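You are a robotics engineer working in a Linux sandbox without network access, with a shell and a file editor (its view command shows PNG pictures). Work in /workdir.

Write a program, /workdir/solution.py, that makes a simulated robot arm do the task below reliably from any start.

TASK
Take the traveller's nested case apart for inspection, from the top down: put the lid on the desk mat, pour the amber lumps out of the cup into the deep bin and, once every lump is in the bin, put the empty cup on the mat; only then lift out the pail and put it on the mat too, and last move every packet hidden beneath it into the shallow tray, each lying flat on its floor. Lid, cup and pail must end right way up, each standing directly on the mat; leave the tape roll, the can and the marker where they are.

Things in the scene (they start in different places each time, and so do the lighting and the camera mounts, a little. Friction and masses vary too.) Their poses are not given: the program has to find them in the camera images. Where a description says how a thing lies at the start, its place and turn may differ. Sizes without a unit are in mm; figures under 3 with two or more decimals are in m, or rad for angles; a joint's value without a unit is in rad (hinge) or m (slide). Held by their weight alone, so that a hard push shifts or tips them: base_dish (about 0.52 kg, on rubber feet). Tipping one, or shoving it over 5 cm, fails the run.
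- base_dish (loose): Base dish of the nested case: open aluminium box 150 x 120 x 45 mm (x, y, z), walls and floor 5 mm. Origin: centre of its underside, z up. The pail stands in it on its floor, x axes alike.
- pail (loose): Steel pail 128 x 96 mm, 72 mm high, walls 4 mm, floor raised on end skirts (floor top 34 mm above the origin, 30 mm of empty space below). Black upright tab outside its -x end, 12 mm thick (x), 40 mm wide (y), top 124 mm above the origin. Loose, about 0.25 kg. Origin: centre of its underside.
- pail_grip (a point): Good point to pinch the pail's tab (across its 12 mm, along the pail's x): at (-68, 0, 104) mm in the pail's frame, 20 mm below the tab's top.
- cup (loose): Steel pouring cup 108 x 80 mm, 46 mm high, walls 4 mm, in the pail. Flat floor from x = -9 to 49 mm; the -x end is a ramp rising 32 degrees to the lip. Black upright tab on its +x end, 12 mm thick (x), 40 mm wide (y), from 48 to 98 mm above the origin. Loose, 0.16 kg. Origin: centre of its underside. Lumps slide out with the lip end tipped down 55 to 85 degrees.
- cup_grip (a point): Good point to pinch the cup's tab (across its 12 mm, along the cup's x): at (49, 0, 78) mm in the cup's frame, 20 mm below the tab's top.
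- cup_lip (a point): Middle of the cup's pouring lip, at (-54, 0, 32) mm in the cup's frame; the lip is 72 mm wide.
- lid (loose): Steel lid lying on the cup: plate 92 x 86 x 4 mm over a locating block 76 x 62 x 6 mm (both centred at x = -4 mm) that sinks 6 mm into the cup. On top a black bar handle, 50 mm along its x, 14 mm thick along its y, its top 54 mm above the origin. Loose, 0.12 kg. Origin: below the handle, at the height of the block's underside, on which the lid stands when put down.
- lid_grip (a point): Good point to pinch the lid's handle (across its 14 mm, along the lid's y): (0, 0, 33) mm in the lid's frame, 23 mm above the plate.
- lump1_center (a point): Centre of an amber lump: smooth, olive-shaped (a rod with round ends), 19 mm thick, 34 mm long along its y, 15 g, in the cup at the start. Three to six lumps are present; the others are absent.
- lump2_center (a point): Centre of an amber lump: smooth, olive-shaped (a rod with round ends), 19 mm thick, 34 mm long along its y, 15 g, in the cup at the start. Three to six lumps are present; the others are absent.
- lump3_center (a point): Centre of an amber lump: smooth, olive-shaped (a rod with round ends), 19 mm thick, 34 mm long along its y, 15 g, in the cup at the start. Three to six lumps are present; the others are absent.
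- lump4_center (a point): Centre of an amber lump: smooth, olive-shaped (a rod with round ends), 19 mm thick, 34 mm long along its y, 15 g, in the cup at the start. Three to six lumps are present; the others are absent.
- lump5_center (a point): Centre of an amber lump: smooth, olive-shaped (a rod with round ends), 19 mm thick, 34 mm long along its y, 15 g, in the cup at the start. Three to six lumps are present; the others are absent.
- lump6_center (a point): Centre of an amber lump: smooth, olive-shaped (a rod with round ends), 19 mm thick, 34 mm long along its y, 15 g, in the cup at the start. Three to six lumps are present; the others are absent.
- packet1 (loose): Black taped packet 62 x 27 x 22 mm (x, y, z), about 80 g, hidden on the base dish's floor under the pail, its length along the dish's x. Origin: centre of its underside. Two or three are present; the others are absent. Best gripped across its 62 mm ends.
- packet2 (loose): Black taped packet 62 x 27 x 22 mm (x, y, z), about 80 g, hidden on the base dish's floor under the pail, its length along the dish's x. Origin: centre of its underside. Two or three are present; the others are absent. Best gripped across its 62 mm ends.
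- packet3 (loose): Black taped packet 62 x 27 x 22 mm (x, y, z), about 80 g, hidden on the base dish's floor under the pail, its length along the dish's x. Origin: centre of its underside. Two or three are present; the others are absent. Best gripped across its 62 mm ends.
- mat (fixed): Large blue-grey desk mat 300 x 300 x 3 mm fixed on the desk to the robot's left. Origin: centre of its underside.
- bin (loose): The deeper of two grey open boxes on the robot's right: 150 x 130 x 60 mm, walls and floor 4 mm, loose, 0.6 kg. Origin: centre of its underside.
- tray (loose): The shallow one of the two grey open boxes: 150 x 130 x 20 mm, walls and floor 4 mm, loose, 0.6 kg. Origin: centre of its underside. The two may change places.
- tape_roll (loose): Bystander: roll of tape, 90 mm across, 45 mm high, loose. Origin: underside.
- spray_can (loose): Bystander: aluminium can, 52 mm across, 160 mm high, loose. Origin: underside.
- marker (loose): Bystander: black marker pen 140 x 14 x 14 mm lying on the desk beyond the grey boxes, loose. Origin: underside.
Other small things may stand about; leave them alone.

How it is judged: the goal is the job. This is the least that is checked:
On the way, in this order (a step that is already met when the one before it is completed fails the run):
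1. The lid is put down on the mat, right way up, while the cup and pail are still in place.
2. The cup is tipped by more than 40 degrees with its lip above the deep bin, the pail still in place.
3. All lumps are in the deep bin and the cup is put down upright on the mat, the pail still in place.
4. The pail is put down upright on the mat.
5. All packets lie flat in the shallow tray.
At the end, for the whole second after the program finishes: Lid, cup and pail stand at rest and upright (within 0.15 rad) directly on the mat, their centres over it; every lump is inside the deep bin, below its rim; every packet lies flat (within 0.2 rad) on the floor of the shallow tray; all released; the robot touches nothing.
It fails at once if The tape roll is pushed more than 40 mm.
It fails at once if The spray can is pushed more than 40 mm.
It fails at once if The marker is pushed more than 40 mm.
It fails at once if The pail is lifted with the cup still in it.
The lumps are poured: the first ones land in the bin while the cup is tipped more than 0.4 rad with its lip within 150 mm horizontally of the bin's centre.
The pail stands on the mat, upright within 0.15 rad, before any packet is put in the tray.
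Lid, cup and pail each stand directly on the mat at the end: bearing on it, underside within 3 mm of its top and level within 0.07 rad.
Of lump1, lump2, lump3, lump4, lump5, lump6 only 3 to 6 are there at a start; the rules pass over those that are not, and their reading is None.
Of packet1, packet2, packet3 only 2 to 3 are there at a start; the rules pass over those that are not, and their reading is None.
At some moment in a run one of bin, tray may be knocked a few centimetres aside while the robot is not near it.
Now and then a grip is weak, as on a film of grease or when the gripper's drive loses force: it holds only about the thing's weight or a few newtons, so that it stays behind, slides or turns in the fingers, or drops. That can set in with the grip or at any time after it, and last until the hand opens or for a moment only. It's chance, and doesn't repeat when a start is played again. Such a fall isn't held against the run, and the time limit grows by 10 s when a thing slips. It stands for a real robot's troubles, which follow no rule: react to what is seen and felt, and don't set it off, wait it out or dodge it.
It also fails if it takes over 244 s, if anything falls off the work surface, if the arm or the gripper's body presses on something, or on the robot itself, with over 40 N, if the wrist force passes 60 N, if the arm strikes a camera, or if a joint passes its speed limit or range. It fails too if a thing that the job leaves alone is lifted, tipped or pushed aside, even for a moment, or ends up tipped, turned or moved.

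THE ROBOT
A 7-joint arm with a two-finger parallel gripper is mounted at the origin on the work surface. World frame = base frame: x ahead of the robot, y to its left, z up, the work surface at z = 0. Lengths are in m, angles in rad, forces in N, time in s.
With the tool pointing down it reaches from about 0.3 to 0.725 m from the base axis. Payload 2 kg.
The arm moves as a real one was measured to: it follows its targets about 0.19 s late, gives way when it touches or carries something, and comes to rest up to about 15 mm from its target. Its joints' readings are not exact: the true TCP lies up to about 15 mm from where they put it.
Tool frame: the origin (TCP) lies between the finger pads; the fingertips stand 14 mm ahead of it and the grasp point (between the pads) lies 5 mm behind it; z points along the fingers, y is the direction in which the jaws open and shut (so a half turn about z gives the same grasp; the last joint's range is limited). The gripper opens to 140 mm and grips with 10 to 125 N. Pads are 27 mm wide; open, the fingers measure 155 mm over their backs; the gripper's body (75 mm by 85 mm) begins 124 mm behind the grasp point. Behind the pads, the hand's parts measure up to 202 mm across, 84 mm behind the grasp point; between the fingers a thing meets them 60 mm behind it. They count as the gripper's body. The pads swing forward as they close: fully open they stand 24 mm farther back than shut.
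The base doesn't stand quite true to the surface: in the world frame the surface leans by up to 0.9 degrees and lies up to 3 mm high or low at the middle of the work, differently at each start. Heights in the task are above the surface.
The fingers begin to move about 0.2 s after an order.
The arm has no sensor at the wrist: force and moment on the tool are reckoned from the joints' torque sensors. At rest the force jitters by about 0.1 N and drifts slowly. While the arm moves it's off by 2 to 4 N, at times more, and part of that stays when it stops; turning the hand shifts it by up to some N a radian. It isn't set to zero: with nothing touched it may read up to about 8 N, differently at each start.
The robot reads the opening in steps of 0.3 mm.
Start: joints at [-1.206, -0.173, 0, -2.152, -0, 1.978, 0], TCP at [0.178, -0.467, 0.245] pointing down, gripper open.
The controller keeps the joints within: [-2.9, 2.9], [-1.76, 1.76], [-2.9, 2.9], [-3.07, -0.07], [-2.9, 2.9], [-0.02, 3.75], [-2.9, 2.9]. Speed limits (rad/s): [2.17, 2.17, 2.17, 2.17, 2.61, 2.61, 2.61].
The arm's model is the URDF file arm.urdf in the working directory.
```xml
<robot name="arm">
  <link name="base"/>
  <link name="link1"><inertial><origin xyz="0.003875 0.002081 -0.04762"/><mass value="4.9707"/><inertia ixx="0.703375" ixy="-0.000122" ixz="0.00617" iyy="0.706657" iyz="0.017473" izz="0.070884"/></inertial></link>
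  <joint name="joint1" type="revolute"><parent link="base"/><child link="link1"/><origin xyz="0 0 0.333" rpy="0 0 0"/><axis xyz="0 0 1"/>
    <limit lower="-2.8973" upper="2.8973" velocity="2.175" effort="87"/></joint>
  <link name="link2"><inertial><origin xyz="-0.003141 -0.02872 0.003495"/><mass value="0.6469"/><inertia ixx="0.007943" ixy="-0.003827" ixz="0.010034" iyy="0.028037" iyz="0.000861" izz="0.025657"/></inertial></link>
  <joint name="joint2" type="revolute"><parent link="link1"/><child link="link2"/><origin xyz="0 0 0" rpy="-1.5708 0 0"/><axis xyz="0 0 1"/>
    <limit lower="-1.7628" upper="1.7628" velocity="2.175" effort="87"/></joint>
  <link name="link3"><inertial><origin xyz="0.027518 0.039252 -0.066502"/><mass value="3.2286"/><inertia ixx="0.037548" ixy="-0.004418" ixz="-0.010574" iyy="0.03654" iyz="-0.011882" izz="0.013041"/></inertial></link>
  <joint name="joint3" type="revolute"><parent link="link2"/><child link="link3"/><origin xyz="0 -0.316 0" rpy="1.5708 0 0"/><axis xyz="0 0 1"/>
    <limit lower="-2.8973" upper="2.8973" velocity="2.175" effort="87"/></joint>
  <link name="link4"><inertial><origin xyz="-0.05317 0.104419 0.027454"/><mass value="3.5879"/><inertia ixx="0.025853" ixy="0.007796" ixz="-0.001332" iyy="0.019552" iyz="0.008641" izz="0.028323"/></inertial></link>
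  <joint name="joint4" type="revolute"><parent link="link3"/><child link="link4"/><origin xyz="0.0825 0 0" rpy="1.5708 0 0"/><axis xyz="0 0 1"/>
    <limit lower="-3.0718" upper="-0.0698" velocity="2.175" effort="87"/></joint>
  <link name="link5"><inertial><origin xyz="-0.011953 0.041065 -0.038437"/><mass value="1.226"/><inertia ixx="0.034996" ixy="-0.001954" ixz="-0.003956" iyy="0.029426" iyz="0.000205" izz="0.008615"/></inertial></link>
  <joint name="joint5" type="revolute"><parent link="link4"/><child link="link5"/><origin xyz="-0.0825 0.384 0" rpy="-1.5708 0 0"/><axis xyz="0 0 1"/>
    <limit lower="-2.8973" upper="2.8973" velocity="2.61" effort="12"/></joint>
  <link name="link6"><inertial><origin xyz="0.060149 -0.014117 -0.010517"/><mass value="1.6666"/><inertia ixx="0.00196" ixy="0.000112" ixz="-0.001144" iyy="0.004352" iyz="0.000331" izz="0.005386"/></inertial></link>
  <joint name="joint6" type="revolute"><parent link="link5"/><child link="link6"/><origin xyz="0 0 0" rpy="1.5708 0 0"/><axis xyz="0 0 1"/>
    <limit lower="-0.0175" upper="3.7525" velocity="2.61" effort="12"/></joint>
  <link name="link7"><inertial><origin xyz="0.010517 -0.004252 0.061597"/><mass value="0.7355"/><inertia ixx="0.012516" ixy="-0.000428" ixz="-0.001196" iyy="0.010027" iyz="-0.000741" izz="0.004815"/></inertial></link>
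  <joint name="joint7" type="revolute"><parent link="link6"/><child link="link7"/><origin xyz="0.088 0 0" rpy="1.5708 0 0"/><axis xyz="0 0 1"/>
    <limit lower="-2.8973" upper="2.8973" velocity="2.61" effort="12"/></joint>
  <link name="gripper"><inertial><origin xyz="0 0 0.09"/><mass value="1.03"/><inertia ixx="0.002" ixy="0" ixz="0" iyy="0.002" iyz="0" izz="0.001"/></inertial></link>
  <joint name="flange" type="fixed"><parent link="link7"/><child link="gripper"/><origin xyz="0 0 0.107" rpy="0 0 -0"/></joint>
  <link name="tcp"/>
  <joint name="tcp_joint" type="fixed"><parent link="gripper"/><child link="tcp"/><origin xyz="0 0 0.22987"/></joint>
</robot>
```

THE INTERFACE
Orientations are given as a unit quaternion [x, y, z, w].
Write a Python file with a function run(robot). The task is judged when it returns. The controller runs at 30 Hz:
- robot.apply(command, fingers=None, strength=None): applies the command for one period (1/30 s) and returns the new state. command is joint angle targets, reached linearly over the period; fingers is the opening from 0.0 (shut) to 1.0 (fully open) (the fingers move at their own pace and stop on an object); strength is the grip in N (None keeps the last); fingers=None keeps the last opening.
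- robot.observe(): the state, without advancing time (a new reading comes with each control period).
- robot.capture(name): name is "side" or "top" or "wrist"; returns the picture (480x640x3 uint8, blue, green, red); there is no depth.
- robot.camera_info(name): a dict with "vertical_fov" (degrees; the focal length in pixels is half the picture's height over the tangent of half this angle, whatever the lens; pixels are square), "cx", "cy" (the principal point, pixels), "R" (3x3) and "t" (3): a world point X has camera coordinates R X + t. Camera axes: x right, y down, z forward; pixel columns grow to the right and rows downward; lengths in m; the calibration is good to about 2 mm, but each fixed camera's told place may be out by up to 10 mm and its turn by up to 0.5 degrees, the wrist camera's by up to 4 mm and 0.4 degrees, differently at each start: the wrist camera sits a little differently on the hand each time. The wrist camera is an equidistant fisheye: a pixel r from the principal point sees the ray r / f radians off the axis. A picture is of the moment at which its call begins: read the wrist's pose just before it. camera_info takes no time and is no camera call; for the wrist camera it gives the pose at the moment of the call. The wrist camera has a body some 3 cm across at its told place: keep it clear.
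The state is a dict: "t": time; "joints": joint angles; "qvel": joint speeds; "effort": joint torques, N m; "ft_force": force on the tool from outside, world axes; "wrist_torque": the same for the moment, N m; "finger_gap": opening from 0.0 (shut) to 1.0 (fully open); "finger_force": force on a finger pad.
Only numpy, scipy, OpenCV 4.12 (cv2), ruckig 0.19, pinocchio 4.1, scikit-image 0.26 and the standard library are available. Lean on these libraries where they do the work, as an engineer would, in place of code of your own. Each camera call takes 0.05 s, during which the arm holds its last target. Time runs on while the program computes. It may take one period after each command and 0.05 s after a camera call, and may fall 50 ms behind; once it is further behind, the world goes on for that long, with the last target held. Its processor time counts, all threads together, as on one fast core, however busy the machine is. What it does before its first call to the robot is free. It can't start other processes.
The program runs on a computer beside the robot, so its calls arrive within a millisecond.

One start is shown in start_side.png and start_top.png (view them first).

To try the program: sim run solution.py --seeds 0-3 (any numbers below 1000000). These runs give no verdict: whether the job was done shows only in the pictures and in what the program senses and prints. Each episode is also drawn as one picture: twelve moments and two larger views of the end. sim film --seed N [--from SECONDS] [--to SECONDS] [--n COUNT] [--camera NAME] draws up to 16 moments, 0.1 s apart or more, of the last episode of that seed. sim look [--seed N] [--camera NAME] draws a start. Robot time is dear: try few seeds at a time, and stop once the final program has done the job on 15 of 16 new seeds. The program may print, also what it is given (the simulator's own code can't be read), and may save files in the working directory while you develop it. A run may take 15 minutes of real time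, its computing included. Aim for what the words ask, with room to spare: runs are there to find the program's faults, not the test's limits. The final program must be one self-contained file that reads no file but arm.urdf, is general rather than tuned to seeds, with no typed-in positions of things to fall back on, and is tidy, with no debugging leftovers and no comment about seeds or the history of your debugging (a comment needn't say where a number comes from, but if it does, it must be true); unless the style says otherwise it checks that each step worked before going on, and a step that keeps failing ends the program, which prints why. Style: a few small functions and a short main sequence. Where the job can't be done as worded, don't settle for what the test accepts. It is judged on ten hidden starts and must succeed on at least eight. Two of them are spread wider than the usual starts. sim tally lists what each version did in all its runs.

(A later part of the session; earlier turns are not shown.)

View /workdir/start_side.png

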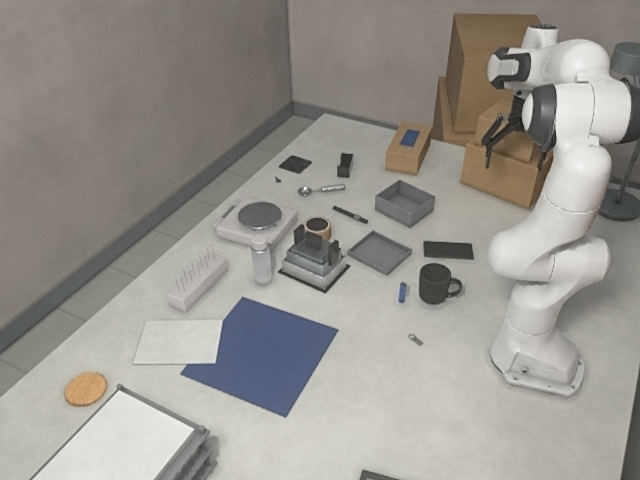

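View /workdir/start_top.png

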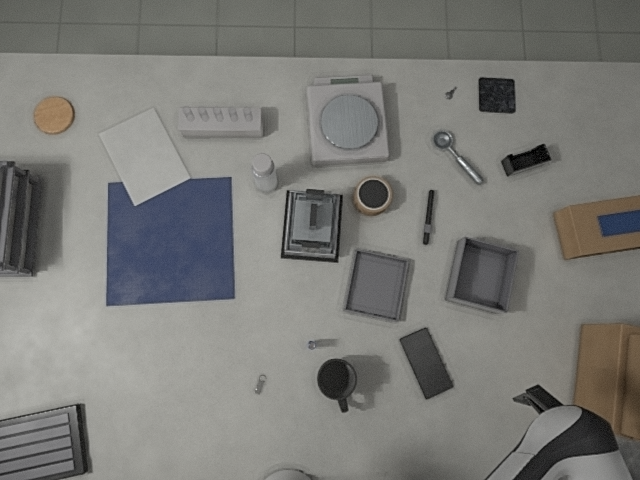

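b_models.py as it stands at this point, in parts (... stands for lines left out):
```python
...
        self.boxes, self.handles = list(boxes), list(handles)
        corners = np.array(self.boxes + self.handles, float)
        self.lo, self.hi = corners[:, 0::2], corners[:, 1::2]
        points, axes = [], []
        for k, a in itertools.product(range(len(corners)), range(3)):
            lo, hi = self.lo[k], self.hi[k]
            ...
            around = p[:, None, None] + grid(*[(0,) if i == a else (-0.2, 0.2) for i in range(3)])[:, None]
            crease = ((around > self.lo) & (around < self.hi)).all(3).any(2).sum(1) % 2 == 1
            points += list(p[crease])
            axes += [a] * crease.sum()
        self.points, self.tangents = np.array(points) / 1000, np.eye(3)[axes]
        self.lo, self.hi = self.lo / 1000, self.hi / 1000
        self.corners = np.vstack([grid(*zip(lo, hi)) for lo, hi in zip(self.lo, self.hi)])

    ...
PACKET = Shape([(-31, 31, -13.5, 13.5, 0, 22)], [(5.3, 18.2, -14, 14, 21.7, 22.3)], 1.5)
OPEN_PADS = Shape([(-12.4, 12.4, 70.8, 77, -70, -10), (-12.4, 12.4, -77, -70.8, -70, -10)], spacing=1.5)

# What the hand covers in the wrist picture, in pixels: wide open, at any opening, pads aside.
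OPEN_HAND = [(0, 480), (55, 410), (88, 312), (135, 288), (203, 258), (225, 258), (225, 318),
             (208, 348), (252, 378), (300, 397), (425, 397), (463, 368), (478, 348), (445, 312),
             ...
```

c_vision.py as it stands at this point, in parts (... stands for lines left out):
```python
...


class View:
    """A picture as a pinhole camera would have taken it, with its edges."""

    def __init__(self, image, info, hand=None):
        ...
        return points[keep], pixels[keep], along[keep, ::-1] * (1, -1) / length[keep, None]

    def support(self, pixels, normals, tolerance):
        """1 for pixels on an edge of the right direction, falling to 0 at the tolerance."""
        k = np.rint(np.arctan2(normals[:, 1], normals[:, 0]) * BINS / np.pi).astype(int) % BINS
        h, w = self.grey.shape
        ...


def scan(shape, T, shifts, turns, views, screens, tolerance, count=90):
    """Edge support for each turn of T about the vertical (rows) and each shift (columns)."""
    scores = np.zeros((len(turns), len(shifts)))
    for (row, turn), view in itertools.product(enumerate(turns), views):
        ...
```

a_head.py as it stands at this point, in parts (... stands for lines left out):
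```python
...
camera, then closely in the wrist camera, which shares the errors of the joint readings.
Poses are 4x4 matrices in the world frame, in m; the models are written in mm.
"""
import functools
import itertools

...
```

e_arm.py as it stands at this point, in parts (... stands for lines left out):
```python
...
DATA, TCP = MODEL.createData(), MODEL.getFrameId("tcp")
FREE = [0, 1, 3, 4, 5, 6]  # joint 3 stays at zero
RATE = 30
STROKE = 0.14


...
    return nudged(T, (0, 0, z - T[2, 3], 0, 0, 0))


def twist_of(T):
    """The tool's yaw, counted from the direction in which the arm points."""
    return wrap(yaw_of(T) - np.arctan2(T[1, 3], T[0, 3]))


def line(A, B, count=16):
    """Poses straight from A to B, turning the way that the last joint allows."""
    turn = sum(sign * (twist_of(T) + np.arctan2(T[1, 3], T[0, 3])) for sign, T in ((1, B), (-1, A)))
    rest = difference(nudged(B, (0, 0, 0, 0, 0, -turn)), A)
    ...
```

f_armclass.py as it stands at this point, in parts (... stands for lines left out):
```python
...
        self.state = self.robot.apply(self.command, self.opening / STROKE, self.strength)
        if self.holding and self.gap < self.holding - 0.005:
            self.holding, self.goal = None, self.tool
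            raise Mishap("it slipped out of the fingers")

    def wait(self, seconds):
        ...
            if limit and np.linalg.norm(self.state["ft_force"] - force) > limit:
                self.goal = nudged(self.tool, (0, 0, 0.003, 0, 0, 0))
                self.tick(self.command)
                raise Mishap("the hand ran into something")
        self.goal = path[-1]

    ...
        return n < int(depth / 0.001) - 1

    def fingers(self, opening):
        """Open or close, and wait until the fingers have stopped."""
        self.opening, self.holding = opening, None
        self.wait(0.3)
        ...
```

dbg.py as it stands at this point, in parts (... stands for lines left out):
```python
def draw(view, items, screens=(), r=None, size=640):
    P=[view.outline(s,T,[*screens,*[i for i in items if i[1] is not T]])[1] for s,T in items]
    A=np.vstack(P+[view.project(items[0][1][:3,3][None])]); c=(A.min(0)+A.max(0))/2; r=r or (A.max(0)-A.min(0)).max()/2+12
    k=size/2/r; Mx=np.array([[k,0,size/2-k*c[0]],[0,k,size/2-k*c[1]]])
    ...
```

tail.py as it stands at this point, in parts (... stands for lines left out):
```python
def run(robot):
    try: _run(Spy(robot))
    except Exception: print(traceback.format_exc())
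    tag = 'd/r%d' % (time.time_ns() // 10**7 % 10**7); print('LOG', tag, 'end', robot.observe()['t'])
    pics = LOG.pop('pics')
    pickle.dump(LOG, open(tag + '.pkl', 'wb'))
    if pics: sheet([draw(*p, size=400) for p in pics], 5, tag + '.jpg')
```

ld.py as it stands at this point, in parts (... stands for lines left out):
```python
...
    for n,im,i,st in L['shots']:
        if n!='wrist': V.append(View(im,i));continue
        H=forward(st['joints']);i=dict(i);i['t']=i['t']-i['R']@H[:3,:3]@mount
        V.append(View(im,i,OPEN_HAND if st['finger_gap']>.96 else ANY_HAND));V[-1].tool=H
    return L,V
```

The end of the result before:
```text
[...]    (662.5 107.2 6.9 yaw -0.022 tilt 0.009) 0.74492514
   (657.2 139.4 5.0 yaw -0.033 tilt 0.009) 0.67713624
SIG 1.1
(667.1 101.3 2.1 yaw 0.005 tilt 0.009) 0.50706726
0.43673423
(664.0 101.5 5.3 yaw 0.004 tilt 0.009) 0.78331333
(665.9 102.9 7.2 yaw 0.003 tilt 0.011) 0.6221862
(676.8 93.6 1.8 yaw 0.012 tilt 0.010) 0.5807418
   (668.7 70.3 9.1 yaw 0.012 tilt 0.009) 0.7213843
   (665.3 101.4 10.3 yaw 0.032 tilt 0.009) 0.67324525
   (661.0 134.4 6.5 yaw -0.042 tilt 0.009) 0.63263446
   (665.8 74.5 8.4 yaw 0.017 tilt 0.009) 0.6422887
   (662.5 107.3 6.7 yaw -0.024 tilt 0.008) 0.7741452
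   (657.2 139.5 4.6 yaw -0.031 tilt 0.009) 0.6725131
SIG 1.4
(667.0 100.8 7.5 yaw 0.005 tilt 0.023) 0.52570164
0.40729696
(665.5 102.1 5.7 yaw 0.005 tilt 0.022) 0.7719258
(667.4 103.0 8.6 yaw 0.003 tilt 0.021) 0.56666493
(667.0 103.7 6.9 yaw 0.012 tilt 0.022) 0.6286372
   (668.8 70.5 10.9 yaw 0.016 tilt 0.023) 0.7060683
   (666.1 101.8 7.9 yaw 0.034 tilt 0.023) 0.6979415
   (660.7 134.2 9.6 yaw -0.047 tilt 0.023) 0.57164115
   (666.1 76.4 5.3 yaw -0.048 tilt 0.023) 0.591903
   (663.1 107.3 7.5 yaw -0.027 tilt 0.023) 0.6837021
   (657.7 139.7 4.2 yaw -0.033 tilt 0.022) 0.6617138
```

```bash
cd /workdir; python - <<'E'
s=open('b_models.py').read()
s=s.replace("points, axes = [], []","points, axes, owners = [], [], []").replace("            axes += [a] * crease.sum()\n","            axes += [a] * crease.sum()\n            owners += [k] * crease.sum()\n")
s=s.replace("        self.lo, self.hi = self.lo / 1000","        self.on_handle = np.array(owners) >= len(self.boxes)\n        self.lo, self.hi = self.lo / 1000")
a=s.index('# What the hand covers')
s=s[:a]+'''# What the wide open hand covers in the wrist picture (pixels), with and without its pads.
HAND = [(0, 480), (55, 410), (88, 312), (135, 288), (203, 256), (225, 256), (225, 318),
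        (208, 348), (252, 378), (300, 397), (425, 397), (463, 368), (478, 348), (445, 312),
        (445, 256), (470, 256), (540, 298), (588, 305), (640, 400), (640, 480)]
BEHIND_PADS = [(0, 480), (0, 296), (185, 296), (185, 345), (485, 345), (485, 296), (640, 296), (640, 480)]


def hand_outlines(gap):
    """The hand's outline in the wrist picture, drawn in as far as the fingers have closed."""
    u, v = np.array(HAND, float).T
    closed = 1 - gap / 0.14
    return [HAND, np.c_[u + np.sign(335 - u) * np.minimum(118 * closed, abs(335 - u)), v - 10 * closed]]


'''
open('b_models.py','w').write(s)
E
cat > c_vision.py <<'E'
# ---------------------------------------------------------------- vision

BINS = 8  # edge directions told apart
FLAT_SIZE, FLAT_CENTRE = (760, 490), (380, 280)  # the wrist picture once it is straightened

# How far refine() lets x, y, z and the three turns go.
STANDING = (0.01, 0.01, 0.01, 0.003, 0.003, 0.1)
ON_FLOOR = (0.01, 0.01, 0.0002, 0.001, 0.001, 0.1)
TUMBLED = (0.01, 0.01, 0.01, 0.1, 0.1, 0.1)


@functools.cache
def fisheye_maps(f, cx, cy):
    lens, flat = (np.array([[f, 0, u], [0, f, v], [0, 0, 1]]) for u, v in ((cx, cy), FLAT_CENTRE))
    return cv2.fisheye.initUndistortRectifyMap(lens, np.zeros(4), np.eye(3), flat, FLAT_SIZE, cv2.CV_32FC1)


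class View:
    """A picture as a pinhole camera would have taken it, with its edges."""

    def __init__(self, image, info, hand=None):
        """hand is None for a fixed camera, else the hand's outlines in the wrist picture."""
        self.R, self.t = np.array(info["R"]), np.array(info["t"])
        self.eye = -self.R.T @ self.t
        self.f = image.shape[0] / 2 / np.tan(np.radians(info["vertical_fov"]) / 2)
        self.centre = np.array([info["cx"], info["cy"]])
        self.clear = np.zeros(image.shape[:2], np.uint8)
        self.clear[4:-4, 4:-4] = 1
        if hand is not None:
            for outline in hand:
                cv2.fillPoly(self.clear, [np.array(outline, np.int32)], 0)
            maps = fisheye_maps(self.f, *self.centre)
            image = cv2.remap(image, *maps, cv2.INTER_LINEAR, borderMode=cv2.BORDER_REPLICATE)
            self.clear = cv2.remap(self.clear, *maps, cv2.INTER_NEAREST)
            self.clear[[0, -1]] = self.clear[:, [0, -1]] = 0
            self.centre = np.array(FLAT_CENTRE, float)
        self.image = image
        self.grey = cv2.GaussianBlur(np.float32(cv2.cvtColor(image, cv2.COLOR_BGR2GRAY)), (0, 0), 1.0)
        level = cv2.blur(self.grey, (15, 15)) + 30
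        self.gx, self.gy = (cv2.Sobel(self.grey, cv2.CV_32F, *d, scale=1 / 8) / level for d in ((1, 0), (0, 1)))
        edges = cv2.Canny(np.int16(self.gx * 2000), np.int16(self.gy * 2000), 24, 48, L2gradient=True)
        v, u = np.nonzero(edges)
        angle = np.arctan2(self.gy[v, u], self.gx[v, u])
        self.distance = np.empty((BINS,) + edges.shape, np.float32)
        for k in range(BINS):
            near = abs(wrap(angle - k * np.pi / BINS, np.pi)) < np.pi / BINS
            blank = np.ones_like(edges)
            blank[v[near], u[near]] = 0
            self.distance[k] = cv2.distanceTransform(blank, cv2.DIST_L2, 3)

    def project(self, points):
        c = points @ self.R.T + self.t
        return c[..., :2] / np.maximum(c[..., 2:], 1e-3) * self.f + self.centre

    def on_plane(self, pixels, z):
        rays = np.c_[(pixels - self.centre) / self.f, np.ones(len(pixels))] @ self.R
        return self.eye + rays * ((z - self.eye[2]) / rays[:, 2:])

    def lookup(self, picture, points):
        """The values of a picture of this view's size where the world points appear."""
        u, v = np.moveaxis(np.rint(self.project(points)).astype(int), -1, 0)
        return picture[v.clip(0, picture.shape[0] - 1), u.clip(0, picture.shape[1] - 1)]

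    def colours(self):
        """Hue, saturation and value, with the light's own colour taken out."""
        desk = np.median(self.image[self.clear > 0][::7], axis=0)
        return cv2.cvtColor(np.float32(cv2.blur(self.image, (3, 3)) / desk), cv2.COLOR_BGR2HSV)

    def sees(self, points, screens=()):
        seen = self.lookup(self.clear, points) > 0
        for shape, T in screens:
            seen[seen] = ~shape.hides(T, self.eye, points[seen])
        return seen

    def normals(self, points, tangents):
        """Normals in the picture, scaled down where an edge is seen end on."""
        along = self.project(points + 1e-3 * tangents) - self.project(points)
        scale = np.linalg.norm(points - self.eye, axis=-1, keepdims=True) / (1e-3 * self.f)
        return along[..., ::-1] * (1, -1) * scale

    def outline(self, shape, T, screens=()):
        """The shape's visible crease points, their normals in the picture, and which are on a handle."""
        points = transform(T, shape.points)
        normals = self.normals(points, shape.tangents @ T[:3, :3].T)
        length = np.linalg.norm(normals, axis=1)
        seen = length > 0.35
        seen[seen] = self.sees(points[seen], [(shape, T), *screens])
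        return points[seen], normals[seen] / length[seen, None], shape.on_handle[seen]

    def support(self, pixels, normals, tolerance):
        """1 for pixels on an edge of the right direction, falling to 0 at the tolerance."""
        k = np.rint(np.arctan2(normals[..., 1], normals[..., 0]) * BINS / np.pi).astype(int) % BINS
        h, w = self.grey.shape
        u, v = np.moveaxis((pixels + 0.5).astype(np.int32), -1, 0)
        return np.maximum(0, 1 - self.distance[k, v.clip(0, h - 1), u.clip(0, w - 1)] / tolerance)


def quality(shape, T, views, screens=()):
    """The share of visible creases that the pictures show; body and handle must both match."""
    outlines = [view.outline(shape, T, screens) for view in views]
    found = np.concatenate([v.support(v.project(o[0]), o[1], 2.5) for v, o in zip(views, outlines)])
    handle = np.concatenate([o[2] for o in outlines])
    groups = (handle, ~handle) if shape.handles else (~handle,)
    return np.prod([found[g].sum() / (g.sum() + 10) for g in groups]) ** (1 / len(groups))


def refine(shape, T, views, screens, slack):
    """Slide a pose onto the nearest edges by Gauss-Newton steps."""
    start, prior = T, np.diag(1 / np.square(slack))
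    for reach in (4, 3, 2.5, 2, 1.5):
        H, g = prior.copy(), prior @ difference(start, T)
        offsets = span(reach, 0.25)
        for view in views:
            points, normals, _ = view.outline(shape, T, screens)
            if len(points) == 0:
                continue
            pixels = view.project(points)
            at = np.float32(pixels[:, None] + offsets[:, None] * normals[:, None])
            slope = abs(sum(cv2.remap(G, at, None, cv2.INTER_CUBIC) * normals[:, [k]]
                            for k, G in enumerate((view.gx, view.gy))))
            peak = (slope[:, 1:-1] >= slope[:, :-2]) & (slope[:, 1:-1] >= slope[:, 2:])
            merit = peak * np.tanh(slope[:, 1:-1] / 0.05) * (1 - (offsets[1:-1] / reach) ** 2) ** 2
            shift, weight = offsets[1:-1][merit.argmax(1)], merit.max(1) / 2
            rate = np.stack([((view.project(points + e) - pixels) * normals).sum(1)
                             for e in 1e-4 * np.eye(3)], 1) / 1e-4
            J = np.c_[rate, np.cross(points - T[:3, 3], rate)]
            H += J.T * weight @ J
            g += J.T * weight @ shift
        T = nudged(T, np.linalg.solve(H, g))
    return T


def scan(shape, T, shifts, turns, views, screens, tolerance, count=100):
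    """Edge support for each turn of T about the vertical (rows) and each shift (columns)."""
    scores = np.zeros((len(turns), len(shifts)))
    for (row, turn), view in itertools.product(enumerate(turns), views):
        points, normals, _ = view.outline(shape, nudged(T, (0, 0, 0, 0, 0, turn)), screens)
        if len(points) > 10:
            some = np.linspace(0, len(points) - 1, count).astype(int)
            c = np.float32(points[some] @ view.R.T + view.t) + np.float32(shifts @ view.R.T)[:, None]
            pixels = c[..., :2] * (np.float32(view.f) / c[..., 2:]) + np.float32(view.centre)
            scores[row] += view.support(pixels, normals[some], tolerance).mean(1)
    return scores


def peaks(scores, T, shifts, turns, count, apart, turn_apart):
    """The best scoring poses of a scan, no two of them alike, with their scores."""
    for _ in range(count):
        row, col = np.unravel_index(scores.argmax(), scores.shape)
        yield nudged(T, np.r_[shifts[col], 0, 0, turns[row]]), scores[row, col]
        near = np.linalg.norm(shifts - shifts[col], axis=1) < apart
        scores[np.ix_(abs(wrap(turns - turns[row])) < turn_apart, near)] = -1


def matches(shape, guess, views, screens=(), reach=0.008, turn=0.05, rise=0.0, step=0.002, tries=4,
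            slack=STANDING):
    """Fitted poses near a guess with their qualities, the best first."""
    shifts, turns = grid(span(reach, step), span(reach, step), span(rise, 0.008)), span(turn, 25 * step)
    scores = scan(shape, guess, shifts, turns, views, screens, 4.0)
    poses = [refine(shape, T, views, screens, slack)
             for T, _ in peaks(scores, guess, shifts, turns, tries, 2.1 * step, 55 * step)]
    return sorted(((T, quality(shape, T, views, screens)) for T in poses), key=lambda fit: -fit[1])


def locate(shape, guesses, views, screens=(), **search):
    """The best fitting pose near any of the guesses, and its quality."""
    return max((matches(shape, T, views, screens, **search)[0] for T in guesses), key=lambda fit: fit[1])


E
cat > d_find.py <<'E'
# ---------------------------------------------------------------- finding things

def find_boxes(top, side):
    """Rough poses of the case, the bin and the tray."""
    spots = grid(np.arange(0.2, 0.85, 0.007), np.arange(-0.7, 0.5, 0.007), [0])
    spots = spots[abs(np.linalg.norm(spots, axis=1) - 0.56) < 0.25]
    middle, turns = pose(*spots.mean(0)), span(np.pi / 2, np.pi / 20)
    shifts = spots - spots.mean(0)
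    scores = scan(OUTLINE, middle, shifts, turns, [top], (), 5.0, 40)
    rims = [locate(TRAY, [T, T @ pose(yaw=np.pi / 2)], [top], reach=0.018, turn=0.15, step=0.003, tries=2)
            for T, _ in peaks(scores, middle, shifts, turns, 4, 0.1, 4)]
    rims = [upright(T, 0) for T, _ in sorted(rims, key=lambda fit: -fit[1])]

    def seen_as(shape, view, reach):
        return [locate(shape, [T], [view], reach=reach, step=0.003, tries=2)[1] for T in rims]

    case = np.add(seen_as(CASE, top, 0.018), seen_as(CASE, side, 0.03))
    deep, shallow = seen_as(BIN, side, 0.03), seen_as(TRAY, side, 0.03)
    a, b, c = max(itertools.permutations(range(4), 3), key=lambda k: case[k[0]] + deep[k[1]] + shallow[k[2]])
    if min(deep[b], shallow[c]) < 0.4:
        raise Mishap("the fixed cameras do not show the bin and the tray")
    return locate(CASE, both_ways(rims[a]), [top], reach=0.018, step=0.003, slack=ON_FLOOR)[0], rims[b], rims[c]


def find_can(top, side):
    """Points on the rim of the can at its full height, found by its cap and its two flanks."""
    xs, ys = np.arange(0.25, 0.95, 0.003), np.arange(-0.55, 0.65, 0.003)
    spots, up = grid(xs, ys, [0])[:, None], np.array([0, 0, 1.0])
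    ring = np.array([(np.cos(a), np.sin(a), 0) for a in np.arange(16) * np.pi / 8])
    tangents = np.vstack([np.cross(ring, up), np.tile(up, (16, 1))])
    scores = []
    for view in (top, side):
        across = np.cross(spots - view.eye, up)
        across *= 0.026 / np.linalg.norm(across, axis=2, keepdims=True)
        flank = spots + np.outer(np.linspace(0.01, 0.12, 8), up)
        points = np.concatenate([spots + 0.019 * ring + 0.16 * up, flank + across, flank - across], 1)
        support = view.support(view.project(points), view.normals(points, tangents), 2.5)
        scores.append(np.float32(support.mean(1)).reshape(len(xs), -1))
    best = (scores[0] * cv2.dilate(scores[1], np.ones((15, 15)))).argmax()
    return spots[best] + 0.036 * ring + 0.16 * up


def blobs(mask):
    """The pixels (u, v) of each connected patch of a mask, the largest first."""
    count, labels = cv2.connectedComponents(np.uint8(mask))
    v, u = np.nonzero(labels)
    return sorted((np.c_[u, v][labels[v, u] == k] for k in range(1, count)), key=len, reverse=True)


def plan_mat(top):
    """Poses for lid, cup and pail on the bare mat, clear of its edges and as near the arm as may be."""
    hue, saturation, _ = cv2.split(top.colours())
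    blue = cv2.morphologyEx(np.uint8((abs(hue - 225) < 30) & (saturation > 0.2)), cv2.MORPH_CLOSE, np.ones((5, 5)))
    patches = blobs(blue)
    if not patches:
        raise Mishap("the top camera does not show the mat")
    centre, _, angle = cv2.minAreaRect(np.float32(top.on_plane(patches[0], 0.003)[:, :2]))
    mat, axis = pose(*centre, 0.003, wrap(np.radians(angle), np.pi / 2)), span(0.18, 0.004)
    cells = grid(axis, axis, [0])
    world = transform(mat, cells)
    bare, radius = top.lookup(blue, world), np.maximum(np.linalg.norm(world, axis=1), 0.47)

    def pack(order, margin):
        free, spots = bare.copy(), {}
        for shape in order:
            lo, hi = shape.lo.min(0) * (1, 1, 0), shape.hi.max(0) * (1, 1, 0)
            half = (hi - lo)[:2] / 2
            kernel = np.ones(2 * np.rint((half + margin) / 0.004).astype(int) + 1)
            room = np.flatnonzero(cv2.erode(free.reshape(len(axis), -1), kernel))
            if len(room) == 0:
                return np.inf, None
            k = room[radius[room].argmin()]
            free[(abs(cells - cells[k])[:, :2] <= half).all(1)] = 0
            spots[shape] = mat @ pose(*cells[k] - (lo + hi) / 2)
        return max(np.linalg.norm((T @ GRIPS[shape].tool)[:2, 3]) for shape, T in spots.items()), spots

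    for margin in (0.024, 0.018, 0.012):
        _, spots = min((pack(order, margin) for order in itertools.permutations((LID, CUP, PAIL))),
                       key=lambda plan: plan[0])
        if spots:
            return spots
    raise Mishap("there is no room on the mat")


def amber(view):
    hue, saturation, _ = cv2.split(view.colours())
    return (abs(wrap(hue - 10, 360)) < 11) & (saturation > 0.25) & (view.clear > 0)


def cup_is_empty(view, cup):
    inside = transform(cup, grid(np.arange(-0.045, 0.046, 0.002), span(0.032, 0.002), [0.018]))
    return view.lookup(amber(view), inside).sum() < 15


def packets_in(box, T, floor, views, screens=()):
    """Poses of the packets that lie flat on the floor of an open box."""
    screens, found = [(box, T), *screens], []
    for packet, score in matches(PACKET, T @ pose(z=floor), views, screens, reach=0.057, turn=np.pi, step=0.003,
                                 tries=12, slack=ON_FLOOR):
        band, body = (np.median([view.lookup(view.grey, transform(packet, grid(xs, span(0.008, 0.004), [0.022])))
                                 for view in views], axis=(0, 2) if False else None) for xs in ([0.01, 0.014], [-0.025, -0.012, 0, 0.025]))
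        if score > 0.4 and body < 0.65 * band and all(apart(packet, other) > 0.025 for other in found):
            found.append(packet)
    return found


E
sed -i 's/, axis=(0, 2) if False else None)/)/' d_find.py
python - <<'E'
s=open('a_head.py').read()
s=s.replace('import functools','import collections\nimport functools')
s=s.replace('def wrap(','''def upright(T, z=None):
    return pose(T[0, 3], T[1, 3], T[2, 3] if z is None else z, yaw_of(T))


def both_ways(T):
    return [T, T @ pose(yaw=np.pi)]


def apart(A, B):
    return np.linalg.norm(A[:2, 3] - B[:2, 3])


def bearing(T):
    return np.arctan2(T[1, 3], T[0, 3])


def down(x, y, z, yaw):
    """A pose of the tool pointing down."""
    return pose(x, y, z, yaw, roll=np.pi)


def at_height(T, z):
    return nudged(T, (0, 0, z - T[2, 3], 0, 0, 0))


def wrap(''')
open('a_head.py','w').write(s)
s=open('b_models.py').read()
s=s.replace('# What the wide open','''# The tool's pose in the thing's frame, the width between the pads, and the opening to come with.
Grip = collections.namedtuple("Grip", "tool width opening")
GRIPS = {LID: Grip(down(0, 0, 0.031, 0), 0.014, 0.046),
         CUP: Grip(down(0.049, 0, 0.072, np.pi / 2), 0.012, 0.040),
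         PAIL: Grip(down(-0.068, 0, 0.097, np.pi / 2), 0.012, 0.046),
         PACKET: Grip(down(0, 0, 0.017, np.pi / 2), 0.062, 0.080)}

# What the wide open''')
open('b_models.py','w').write(s)
s=open('e_arm.py').read()
a=s.index('def down(');b=s.index('def twist_of')
s=s[:a]+s[b:]
s=s.replace("np.arctan2(T[1, 3], T[0, 3])","bearing(T)").replace("turn = sum(sign * (twist_of(T) + bearing(T)) for sign, T in ((1, B), (-1, A)))","turn = twist_of(B) + bearing(B) - twist_of(A) - bearing(A)")
open('e_arm.py','w').write(s)
E
cat > f_armclass.py <<'E'
class Arm:
    """Smooth moves, gripping and pictures. Raises Mishap when a held thing is lost."""

    def __init__(self, robot):
        self.robot, self.state = robot, robot.observe()
        self.command = np.array(self.state["joints"])
        self.goal = forward(self.command)
        self.trim = np.zeros(6)  # added to the goal against friction and sag
        self.opening = STROKE
        self.held, self.grasp = None, None  # the shape in the hand, and the tool's pose in its frame
        self.mount = np.zeros(3)  # the wrist camera's true place less its told one, in tool axes

    @property
    def tool(self):
        return forward(np.array(self.state["joints"]))

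    @property
    def gap(self):
        return self.state["finger_gap"] * STROKE

    @property
    def load(self):
        """The pose of the thing in the hand."""
        return self.tool @ np.linalg.inv(self.grasp)

    def tick(self, q=None):
        self.command = self.command if q is None else q
        self.state = self.robot.apply(self.command, self.opening / STROKE, STRENGTH)
        if self.held and self.gap < GRIPS[self.held].width - 0.006:
            self.held, self.goal = None, self.tool
            raise Slipped("it slipped out of the fingers")

    def wait(self, seconds):
        for _ in range(round(seconds * RATE)):
            self.tick()

    def rest(self):
        for n in range(RATE):
            self.tick()
            if n > 4 and abs(self.state["qvel"]).max() < 0.012:
                break

    def follow(self, path, speed=0.35, limit=30.0):
        """Run through the poses of a path, unless the force on the tool changes by over limit."""
        self.trim *= np.exp(-apart(path[-1], self.goal) / 0.1)
        joints = [self.command]
        for T in path:
            joints.append(inverse(nudged(T, self.trim), joints[-1]))
        strides = np.linalg.norm(np.diff([forward(q)[:3, 3] for q in joints], axis=0), axis=1)
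        clock = np.r_[0, np.cumsum(np.maximum(strides / speed, abs(np.diff(joints, axis=0)).max(1) / 1.5) + 1e-6)]
        ticks = int((1.5 * clock[-1] + 0.3) * RATE)
        forces = [self.state["ft_force"]]
        for u in np.arange(1, ticks + 1) / ticks:
            now = clock[-1] * (1 - np.cos(np.pi * u)) / 2
            self.tick(np.array([np.interp(now, clock, column) for column in np.transpose(joints)]))
            forces.append(self.state["ft_force"])
            if np.linalg.norm(forces[-1] - forces[-20:][0]) > limit:
                self.hold_here()
                raise Mishap("the hand ran into something")
        self.goal = path[-1]

    def hold_here(self):
        """Take the targets back to where the arm is, which eases any push."""
        here = np.array(self.state["joints"])
        for q in np.linspace(self.command, here, 5)[1:]:
            self.tick(q)
        self.goal, self.trim = forward(here), np.zeros(6)

    def move(self, T, speed=0.35, limit=30.0):
        self.follow(line(self.goal, T), speed, limit)

    def rise(self, z, speed=0.35):
        if self.goal[2, 3] < z - 0.002:
            self.move(at_height(self.goal, z), speed)

    def steer(self, gain):
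        """One period of leaning on the targets towards the goal; gives the error that is left."""
        error = difference(self.goal, self.tool)
        self.trim = np.clip(self.trim + np.multiply(gain, error), -MAX_TRIM, MAX_TRIM)
        self.tick(inverse(nudged(self.goal, self.trim), self.command))
        return max(np.linalg.norm(error[:3]), np.linalg.norm(error[3:]) / 8)

    def settle(self, tolerance=0.001):
        self.wait(0.3)
        for _ in range(40):
            if self.steer(0.1) < tolerance:
                break

    def touch_down(self, depth):
        """Sink slowly until something bears on the tool."""
        pushes = []
        for n in range(round(depth / 0.001)):
            self.goal = at_height(self.goal, self.goal[2, 3] - 0.001)
            self.steer((0.07, 0.07, 0, 0.07, 0.07, 0.07))
            pushes.append(self.state["ft_force"][2])
            if n > 10 and np.mean(pushes[-2:]) > np.median(pushes[6:max(10, n - 6)]) + 3.5:
                self.move(at_height(self.goal, self.goal[2, 3] + 0.003))
                return
        raise Mishap("nothing was felt underneath")

    def fingers(self, opening):
        """Open or close, and wait until the fingers have stopped."""
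        self.opening, self.held = opening, None
        self.wait(0.3)
        gaps = []
        while len(gaps) < 4 or (np.ptp(gaps[-4:]) > 0.0004 and len(gaps) < 45):
            self.tick()
            gaps.append(self.gap)

    def snapshot(self):
        """A wrist picture, the camera's data in the tool frame, the tool's pose and the gap."""
        self.rest()
        tool, info = self.tool, self.robot.camera_info("wrist")
        R, t = np.array(info["R"]), np.array(info["t"])
        return self.robot.capture("wrist"), dict(info, R=R @ tool[:3, :3], t=t + R @ tool[:3, 3]), tool, self.gap

    def view(self, snapshot=None):
        image, info, tool, gap = snapshot or self.snapshot()
        R = info["R"] @ tool[:3, :3].T
        return View(image, dict(info, R=R, t=info["t"] - info["R"] @ self.mount - R @ tool[:3, 3]), hand_outlines(gap))

    def fixed_view(self, name):
        return View(self.robot.capture(name), self.robot.camera_info(name))

    def calibrate(self, snapshots):
        """Find where the wrist camera really sits, from the open pads in its pictures."""
        views = [View(image, info, [BEHIND_PADS]) for image, info, _, _ in snapshots]
        pads, score = locate(OPEN_PADS, [np.eye(4)], views, reach=0.007, turn=0, step=0.001)
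        if score < 0.35:
            raise Mishap("the wrist camera does not show the pads")
        self.mount = -pads[:3, 3]


E
sed -i 's/^STROKE = 0.14/STROKE, STRENGTH = 0.14, 60.0\nMAX_TRIM = np.array([0.015, 0.015, 0.012, 0.06, 0.06, 0.06])/' e_arm.py
python - <<'E'
s=open('/workdir/a_head.py').read()
s=s.replace('def pose(','''class Slipped(Mishap):
    """The thing in the hand is gone."""


def pose(''')
open('/workdir/a_head.py','w').write(s)
E
cat > g_task.py <<'E'
# ---------------------------------------------------------------- handling

LOOK = 0.22  # height of the empty hand for looking and travelling, clear of the can
SMALL_THINGS = 0.085  # height allowed for things on the desk that are not modelled
GOOD_FIT = 0.42


class Scene:
    """What is known of the desk."""

    def __init__(self, poses, can, spots):
        self.poses, self.can, self.spots = poses, can, spots
        self.level = poses[DISH][2, 3]
        self.dropped = None  # the pose of a thing at the moment it was lost
        self.poured = False

    def others(self, shape, near):
        """The things around a pose that may hide the shape."""
        return [(s, T) for s, T in self.poses.items() if s is not shape and apart(T, near) < 0.2]

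    def headroom(self, shape, T):
        """The height that the shape's underside needs at the place of T."""
        points = np.vstack([self.can] + [transform(X, s.points) for s, X in self.others(shape, T)])
        local = transform(np.linalg.inv(upright(T)), points)[:, :2]
        under = ((local > shape.lo.min(0)[:2] - 0.03) & (local < shape.hi.max(0)[:2] + 0.03)).all(1)
        return points[under, 2].max(initial=self.level + SMALL_THINGS) + 0.025


def vantage(T, yaw, z=LOOK, ahead=0.03, aside=0.0):
    """A tool pose within reach from which the wrist camera sees T."""
    xy = (pose(*T[:2, 3], 0, yaw) @ pose(ahead, aside))[:2, 3]
    radius = np.linalg.norm(xy)
    return down(*xy * np.clip(radius, 0.36, 0.71) / radius, z, yaw)


def handy(tools, twist=0.8):
    """Of equivalent tool poses, the one that keeps the last joint nearest to a twist."""
    return min(tools, key=lambda T: abs(twist_of(T) - twist))


def snapshots(arm, T, yaw, asides=(-0.05, 0.03)):
    """Wrist pictures of T from places side by side, taken with the hand wide open."""
    arm.rise(LOOK)
    arm.opening = STROKE
    places = sorted((vantage(T, yaw, aside=y) for y in asides), key=lambda X: apart(X, arm.goal))
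    return [arm.move(X) or arm.snapshot() for X in places]


def look(arm, T, yaw, **where):
    return [arm.view(snapshot) for snapshot in snapshots(arm, T, yaw, **where)]


def survey(arm):
    top, side = arm.fixed_view("top"), arm.fixed_view("side")
    pictures = [arm.snapshot()]
    rough, deep, shallow = find_boxes(top, side)
    pictures += snapshots(arm, rough, wrap(yaw_of(rough), np.pi), (-0.08, 0.06))
    arm.calibrate(pictures)
    views = [arm.view(picture) for picture in pictures[1:]]
    case, score = locate(CASE, both_ways(rough), views, reach=0.036, rise=0.016, step=0.003)
    say(arm, 'case', show(rough), show(case), score, arm.mount); pic(views, [(CASE, case)])
    if score < GOOD_FIT:
        raise Mishap("the wrist camera does not show the case")
    case = upright(case)
    shift = pose(*case[:3, 3] - rough[:3, 3])
    poses = {shape: case @ pose(z=z) for shape, z in NESTING.items()} | {BIN: shift @ deep, TRAY: shift @ shallow}
    spots = {shape: shift @ T for shape, T in plan_mat(top).items()}
    return Scene(poses, transform(shift, find_can(top, side)), spots)


def find(arm, scene, shape):
    """Look for the lid, the cup or the pail where it was last, and note its pose."""
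    T = scene.poses[shape]
    views = look(arm, T, yaw_of(handy(both_ways(upright(T) @ GRIPS[shape].tool))))
    T, score = locate(shape, [T], views, scene.others(shape, T), reach=0.01, rise=0.008, tries=6)
    say(arm, 'find', show(T), score); pic(views, [(shape, T)], scene.others(shape, T))
    if score < GOOD_FIT:
        raise Failed("it is nowhere to be seen")
    scene.poses[shape] = T
    return T, views


def find_box(arm, scene, box, views):
    """Note the pose of the dish, the bin or the tray, which may have been knocked."""
    screens = [(arm.held, arm.load)] if arm.held else []
    T, score = locate(box, [upright(scene.poses[box])], views, screens, reach=0.066, turn=0.4, step=0.003, tries=6)
    say(arm, 'box', show(T), score); pic(views, [(box, T)], screens)
    if score < GOOD_FIT:
        raise Mishap("the box is not where it was")
    scene.poses[box] = upright(T)
    return scene.poses[box]


def pick(arm, scene, shape, T):
    grip = GRIPS[shape]
    T = upright(T) if tilt_of(T) < 0.06 else T
    tool = handy(both_ways(T @ grip.tool))
    grasp = np.linalg.inv(T) @ tool
    arm.opening = grip.opening
    arm.move(at_height(tool @ pose(z=-0.05), LOOK))
    arm.move(tool @ pose(z=-0.05))
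    arm.settle(0.0015)
    if shape is PACKET:
        views = [arm.view()]
        closer, score = locate(shape, [T], views, reach=0.006, slack=ON_FLOOR)
        say(arm, 'closer', difference(closer, T), score); pic(views, [(shape, closer)])
        if score > GOOD_FIT:
            tool = closer @ grasp
            arm.move(tool @ pose(z=-0.04))
    arm.move(tool, 0.08, 14)
    arm.settle()
    arm.fingers(0.0)
    say(arm, 'grip', difference(arm.tool, tool), arm.gap)
    if abs(arm.gap - grip.width) > 0.005:
        raise Mishap(f"the fingers closed to {arm.gap * 1000:.0f} mm")
    arm.held, arm.grasp = shape, grasp


def carry(arm, scene, tool):
    """Take the load to above a tool pose, no higher than the things in between demand."""
    path, back = line(arm.goal, tool), np.linalg.inv(arm.grasp)
    heights = [scene.headroom(arm.held, T @ back) + T[2, 3] - transform(T @ back, arm.held.corners)[:, 2].min()
               for T in [arm.goal] + path]
    arm.rise(max(heights), 0.2)
    arm.follow([at_height(T, max(heights[max(0, k - 2):])) for k, T in enumerate(path)])


def put_down(arm, scene, T):
    tool, opening = T @ arm.grasp, GRIPS[arm.held].opening
    carry(arm, scene, tool)
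    arm.move(at_height(tool, tool[2, 3] + 0.04), 0.2, 18)
    arm.settle(0.003)
    arm.touch_down(0.07)
    say(arm, 'touch', difference(arm.tool, tool))
    arm.fingers(opening)
    arm.move(arm.goal @ pose(z=-0.05), 0.2)


def peek(arm, scene, box):
    """Carry the load up to the bin or the tray and see where that is now."""
    T = scene.poses[box]
    carry(arm, scene, vantage(T, bearing(T) + np.pi / 2, ahead=0.115))
    views = [arm.view()]
    return find_box(arm, scene, box, views), views


def pour_path(arm, deep):
    """Tool poses that tip the cup over the middle of the bin, at a heading the arm can manage."""
    for heading in bearing(deep) - np.radians([70, 80, 90, 60, 50]):
        path = [pose(*deep[:2, 3], deep[2, 3] + 0.08 + max(0, 0.03 - 0.05 * tip), heading)
                @ pose(0.015, pitch=-tip) @ pose(0.054) @ arm.grasp for tip in np.linspace(0, 1.3, 16)]
        if reachable(line(arm.goal, path[0]) + path, arm.command):
            return path
    raise Failed("the arm cannot tip the cup over the bin")


def pour(arm, scene):
    path = pour_path(arm, peek(arm, scene, BIN)[0])
    carry(arm, scene, path[0])
    arm.follow(path, 0.12)
    arm.wait(0.7)
    arm.follow(path[::-1])
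    view = arm.view(); pic([view], [(CUP, arm.load)])
    if not cup_is_empty(view, arm.load):
        raise Mishap("lumps are left in the cup")
    scene.poured = True


# ---------------------------------------------------------------- the steps

def to_mat(arm, scene, shape):
    if not arm.held:
        pick(arm, scene, shape, find(arm, scene, shape)[0])
    if shape is CUP and not scene.poured:
        pour(arm, scene)
    put_down(arm, scene, scene.spots[shape])
    scene.poses[shape] = scene.spots[shape]
    T, views = find(arm, scene, shape)
    if tilt_of(T) > 0.07 or apart(T, scene.spots[shape]) > 0.02:
        raise Mishap("it does not stand where it should")


def packets_to_tray(arm, scene):
    while True:
        if not arm.held:
            views = look(arm, scene.poses[DISH], yaw_of(handy(both_ways(scene.poses[DISH] @ GRIPS[PACKET].tool))))
            dish = find_box(arm, scene, DISH, views)
            packets = packets_in(DISH, dish, 0.005, views)
            say(arm, 'packets', *map(show, packets))
            if not packets:
                break
            pic(views[:1], [(PACKET, T) for T in packets])
            pick(arm, scene, PACKET, min(packets, key=lambda T: T[1, 3]))
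        tray, views = peek(arm, scene, TRAY)
        there = packets_in(TRAY, tray, 0.004, views)
        say(arm, 'in tray', *map(show, there))
        slot = max((tray @ pose(x, 0, 0.004, np.pi / 2) for x in (-0.044, 0.044, 0)),
                   key=lambda T: min([0.04] + [apart(T, other) for other in there]))
        put_down(arm, scene, min(both_ways(slot), key=lambda T: abs(twist_of(T @ arm.grasp) - 0.8)))
    views = look(arm, scene.poses[TRAY], yaw_of(scene.poses[TRAY]))
    there = packets_in(TRAY, find_box(arm, scene, TRAY, views), 0.004, views)
    say(arm, 'final', *map(show, there))


def attempt(name, step, arm, *args, tries=4):
    for _ in range(tries):
        try:
            return step(arm, *args)
        except Mishap as trouble:
            say(arm, f"{name}: {trouble}")
            if not arm.held:
                arm.fingers(max(arm.gap + 0.01, 0.04))
    raise Failed(f"{name} failed {tries} times")


def run(robot):
    arm = Arm(robot)
    try:
        scene = attempt("survey", survey, arm)
        for name, shape in (("lid", LID), ("cup", CUP), ("pail", PAIL)):
            attempt(name, to_mat, arm, scene, shape)
        attempt("packets", packets_to_tray, arm, scene)
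    except Failed as reason:
        print(f"Stopped: {reason}")
E
cat >> e_arm.py <<'E'
def reachable(path, q):
    try:
        for T in path:
            q = inverse(T, q)
    except Mishap:
        return False
    return True


E
python - <<'E'
s=open('dbg.py').read()
s=s.replace("P=[view.outline(s,T,[*screens,*[i for i in items if i[1] is not T]])[1] for","P=[view.project(view.outline(s,T,[*screens,*[i for i in items if i[1] is not T]])[0]) for")
open('dbg.py','w').write(s)
s=open('tail.py').read()
s=s.replace("    try: _run","    w0 = time.time()\n    try: _run").replace("robot.observe()['t'])","robot.observe()['t'], 'wall', round(time.time() - w0))").replace("size=400) for p in pics], 5","size=280) for p in pics], 7")
open('tail.py','w').write(s)
s=open('ld.py').read().replace("OPEN_HAND if st['finger_gap']>.96 else ANY_HAND","hand_outlines(st['finger_gap']*.14)");open('ld.py','w').write(s)
E
cat > t9.py <<'E'
exec(open('ld.py').read())
ims=[]
for p in sorted(glob.glob('d/start*')):
    d=pickle.load(open(p,'rb'));top=View(*d['top']);side=View(*d['side']);t=time.time()
    c,b,tr=find_boxes(top,side);sp=plan_mat(top)
    print(show(c),[round(np.linalg.norm((T@GRIPS[s].tool)[:2,3]),3) for s,T in sp.items()],round(time.time()-t,1))
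    ims.append(draw(top,[(CASE,c),(BIN,b),(TRAY,tr),*sp.items()],size=400))
sheet(ims,5)
L,V=views_of('r1750941',np.array([-.0028,.0004,.0011]))
D=pose(.667,.103,.002,.005)
for vs in(V[17:18],V[18:19],V[18:20]): print(*map(show,packets_in(DISH,D,.005,vs)))
print(cup_is_empty(V[8],D@pose(z=.039)),cup_is_empty(V[9],V[9].tool@np.linalg.inv(GRIPS[CUP].tool)),cup_is_empty(V[12],V[12].tool@np.linalg.inv(GRIPS[CUP].tool)))
E
python t9.py
```

View /workdir/m.png

```text
(660.2 116.1 0.0 yaw 0.023 tilt 0.001) [np.float64(0.519), np.float64(0.578), np.float64(0.65)] 4.3
(598.5 83.0 -0.0 yaw 0.306 tilt 0.001) [np.float64(0.51), np.float64(0.544), np.float64(0.662)] 4.2
(503.9 38.8 0.0 yaw -0.258 tilt 0.001) [np.float64(0.489), np.float64(0.553), np.float64(0.618)] 4.0
(623.6 56.9 -0.0 yaw 0.103 tilt 0.001) [np.float64(0.516), np.float64(0.562), np.float64(0.661)] 3.8
(655.0 -57.7 -0.1 yaw -0.295 tilt 0.001) [np.float64(0.504), np.float64(0.542), np.float64(0.654)] 3.8
(497.0 52.0 -0.0 yaw -0.179 tilt 0.000) [np.float64(0.409), np.float64(0.442), np.float64(0.566)] 4.1
(662.3 -70.2 0.0 yaw -0.299 tilt 0.000) [np.float64(0.54), np.float64(0.586), np.float64(0.682)] 4.3
(572.6 -15.2 -0.0 yaw -0.159 tilt 0.001) [np.float64(0.557), np.float64(0.598), np.float64(0.703)] 4.3
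(679.7 2.6 -0.1 yaw 0.053 tilt 0.000) [np.float64(0.453), np.float64(0.47), np.float64(0.616)] 3.7
(642.4 60.2 -0.0 yaw 0.190 tilt 0.000) [np.float64(0.498), np.float64(0.542), np.float64(0.643)] 3.7
Traceback (most recent call last):
  File "/workdir/t9.py", line 5, in <module>
    c,b,tr=find_boxes(top,side);sp=plan_mat(top)
                                   ~~~~~~~~^^^^^
  File "<string>", line 82, in plan_mat
Mishap: there is no room on the mat
```

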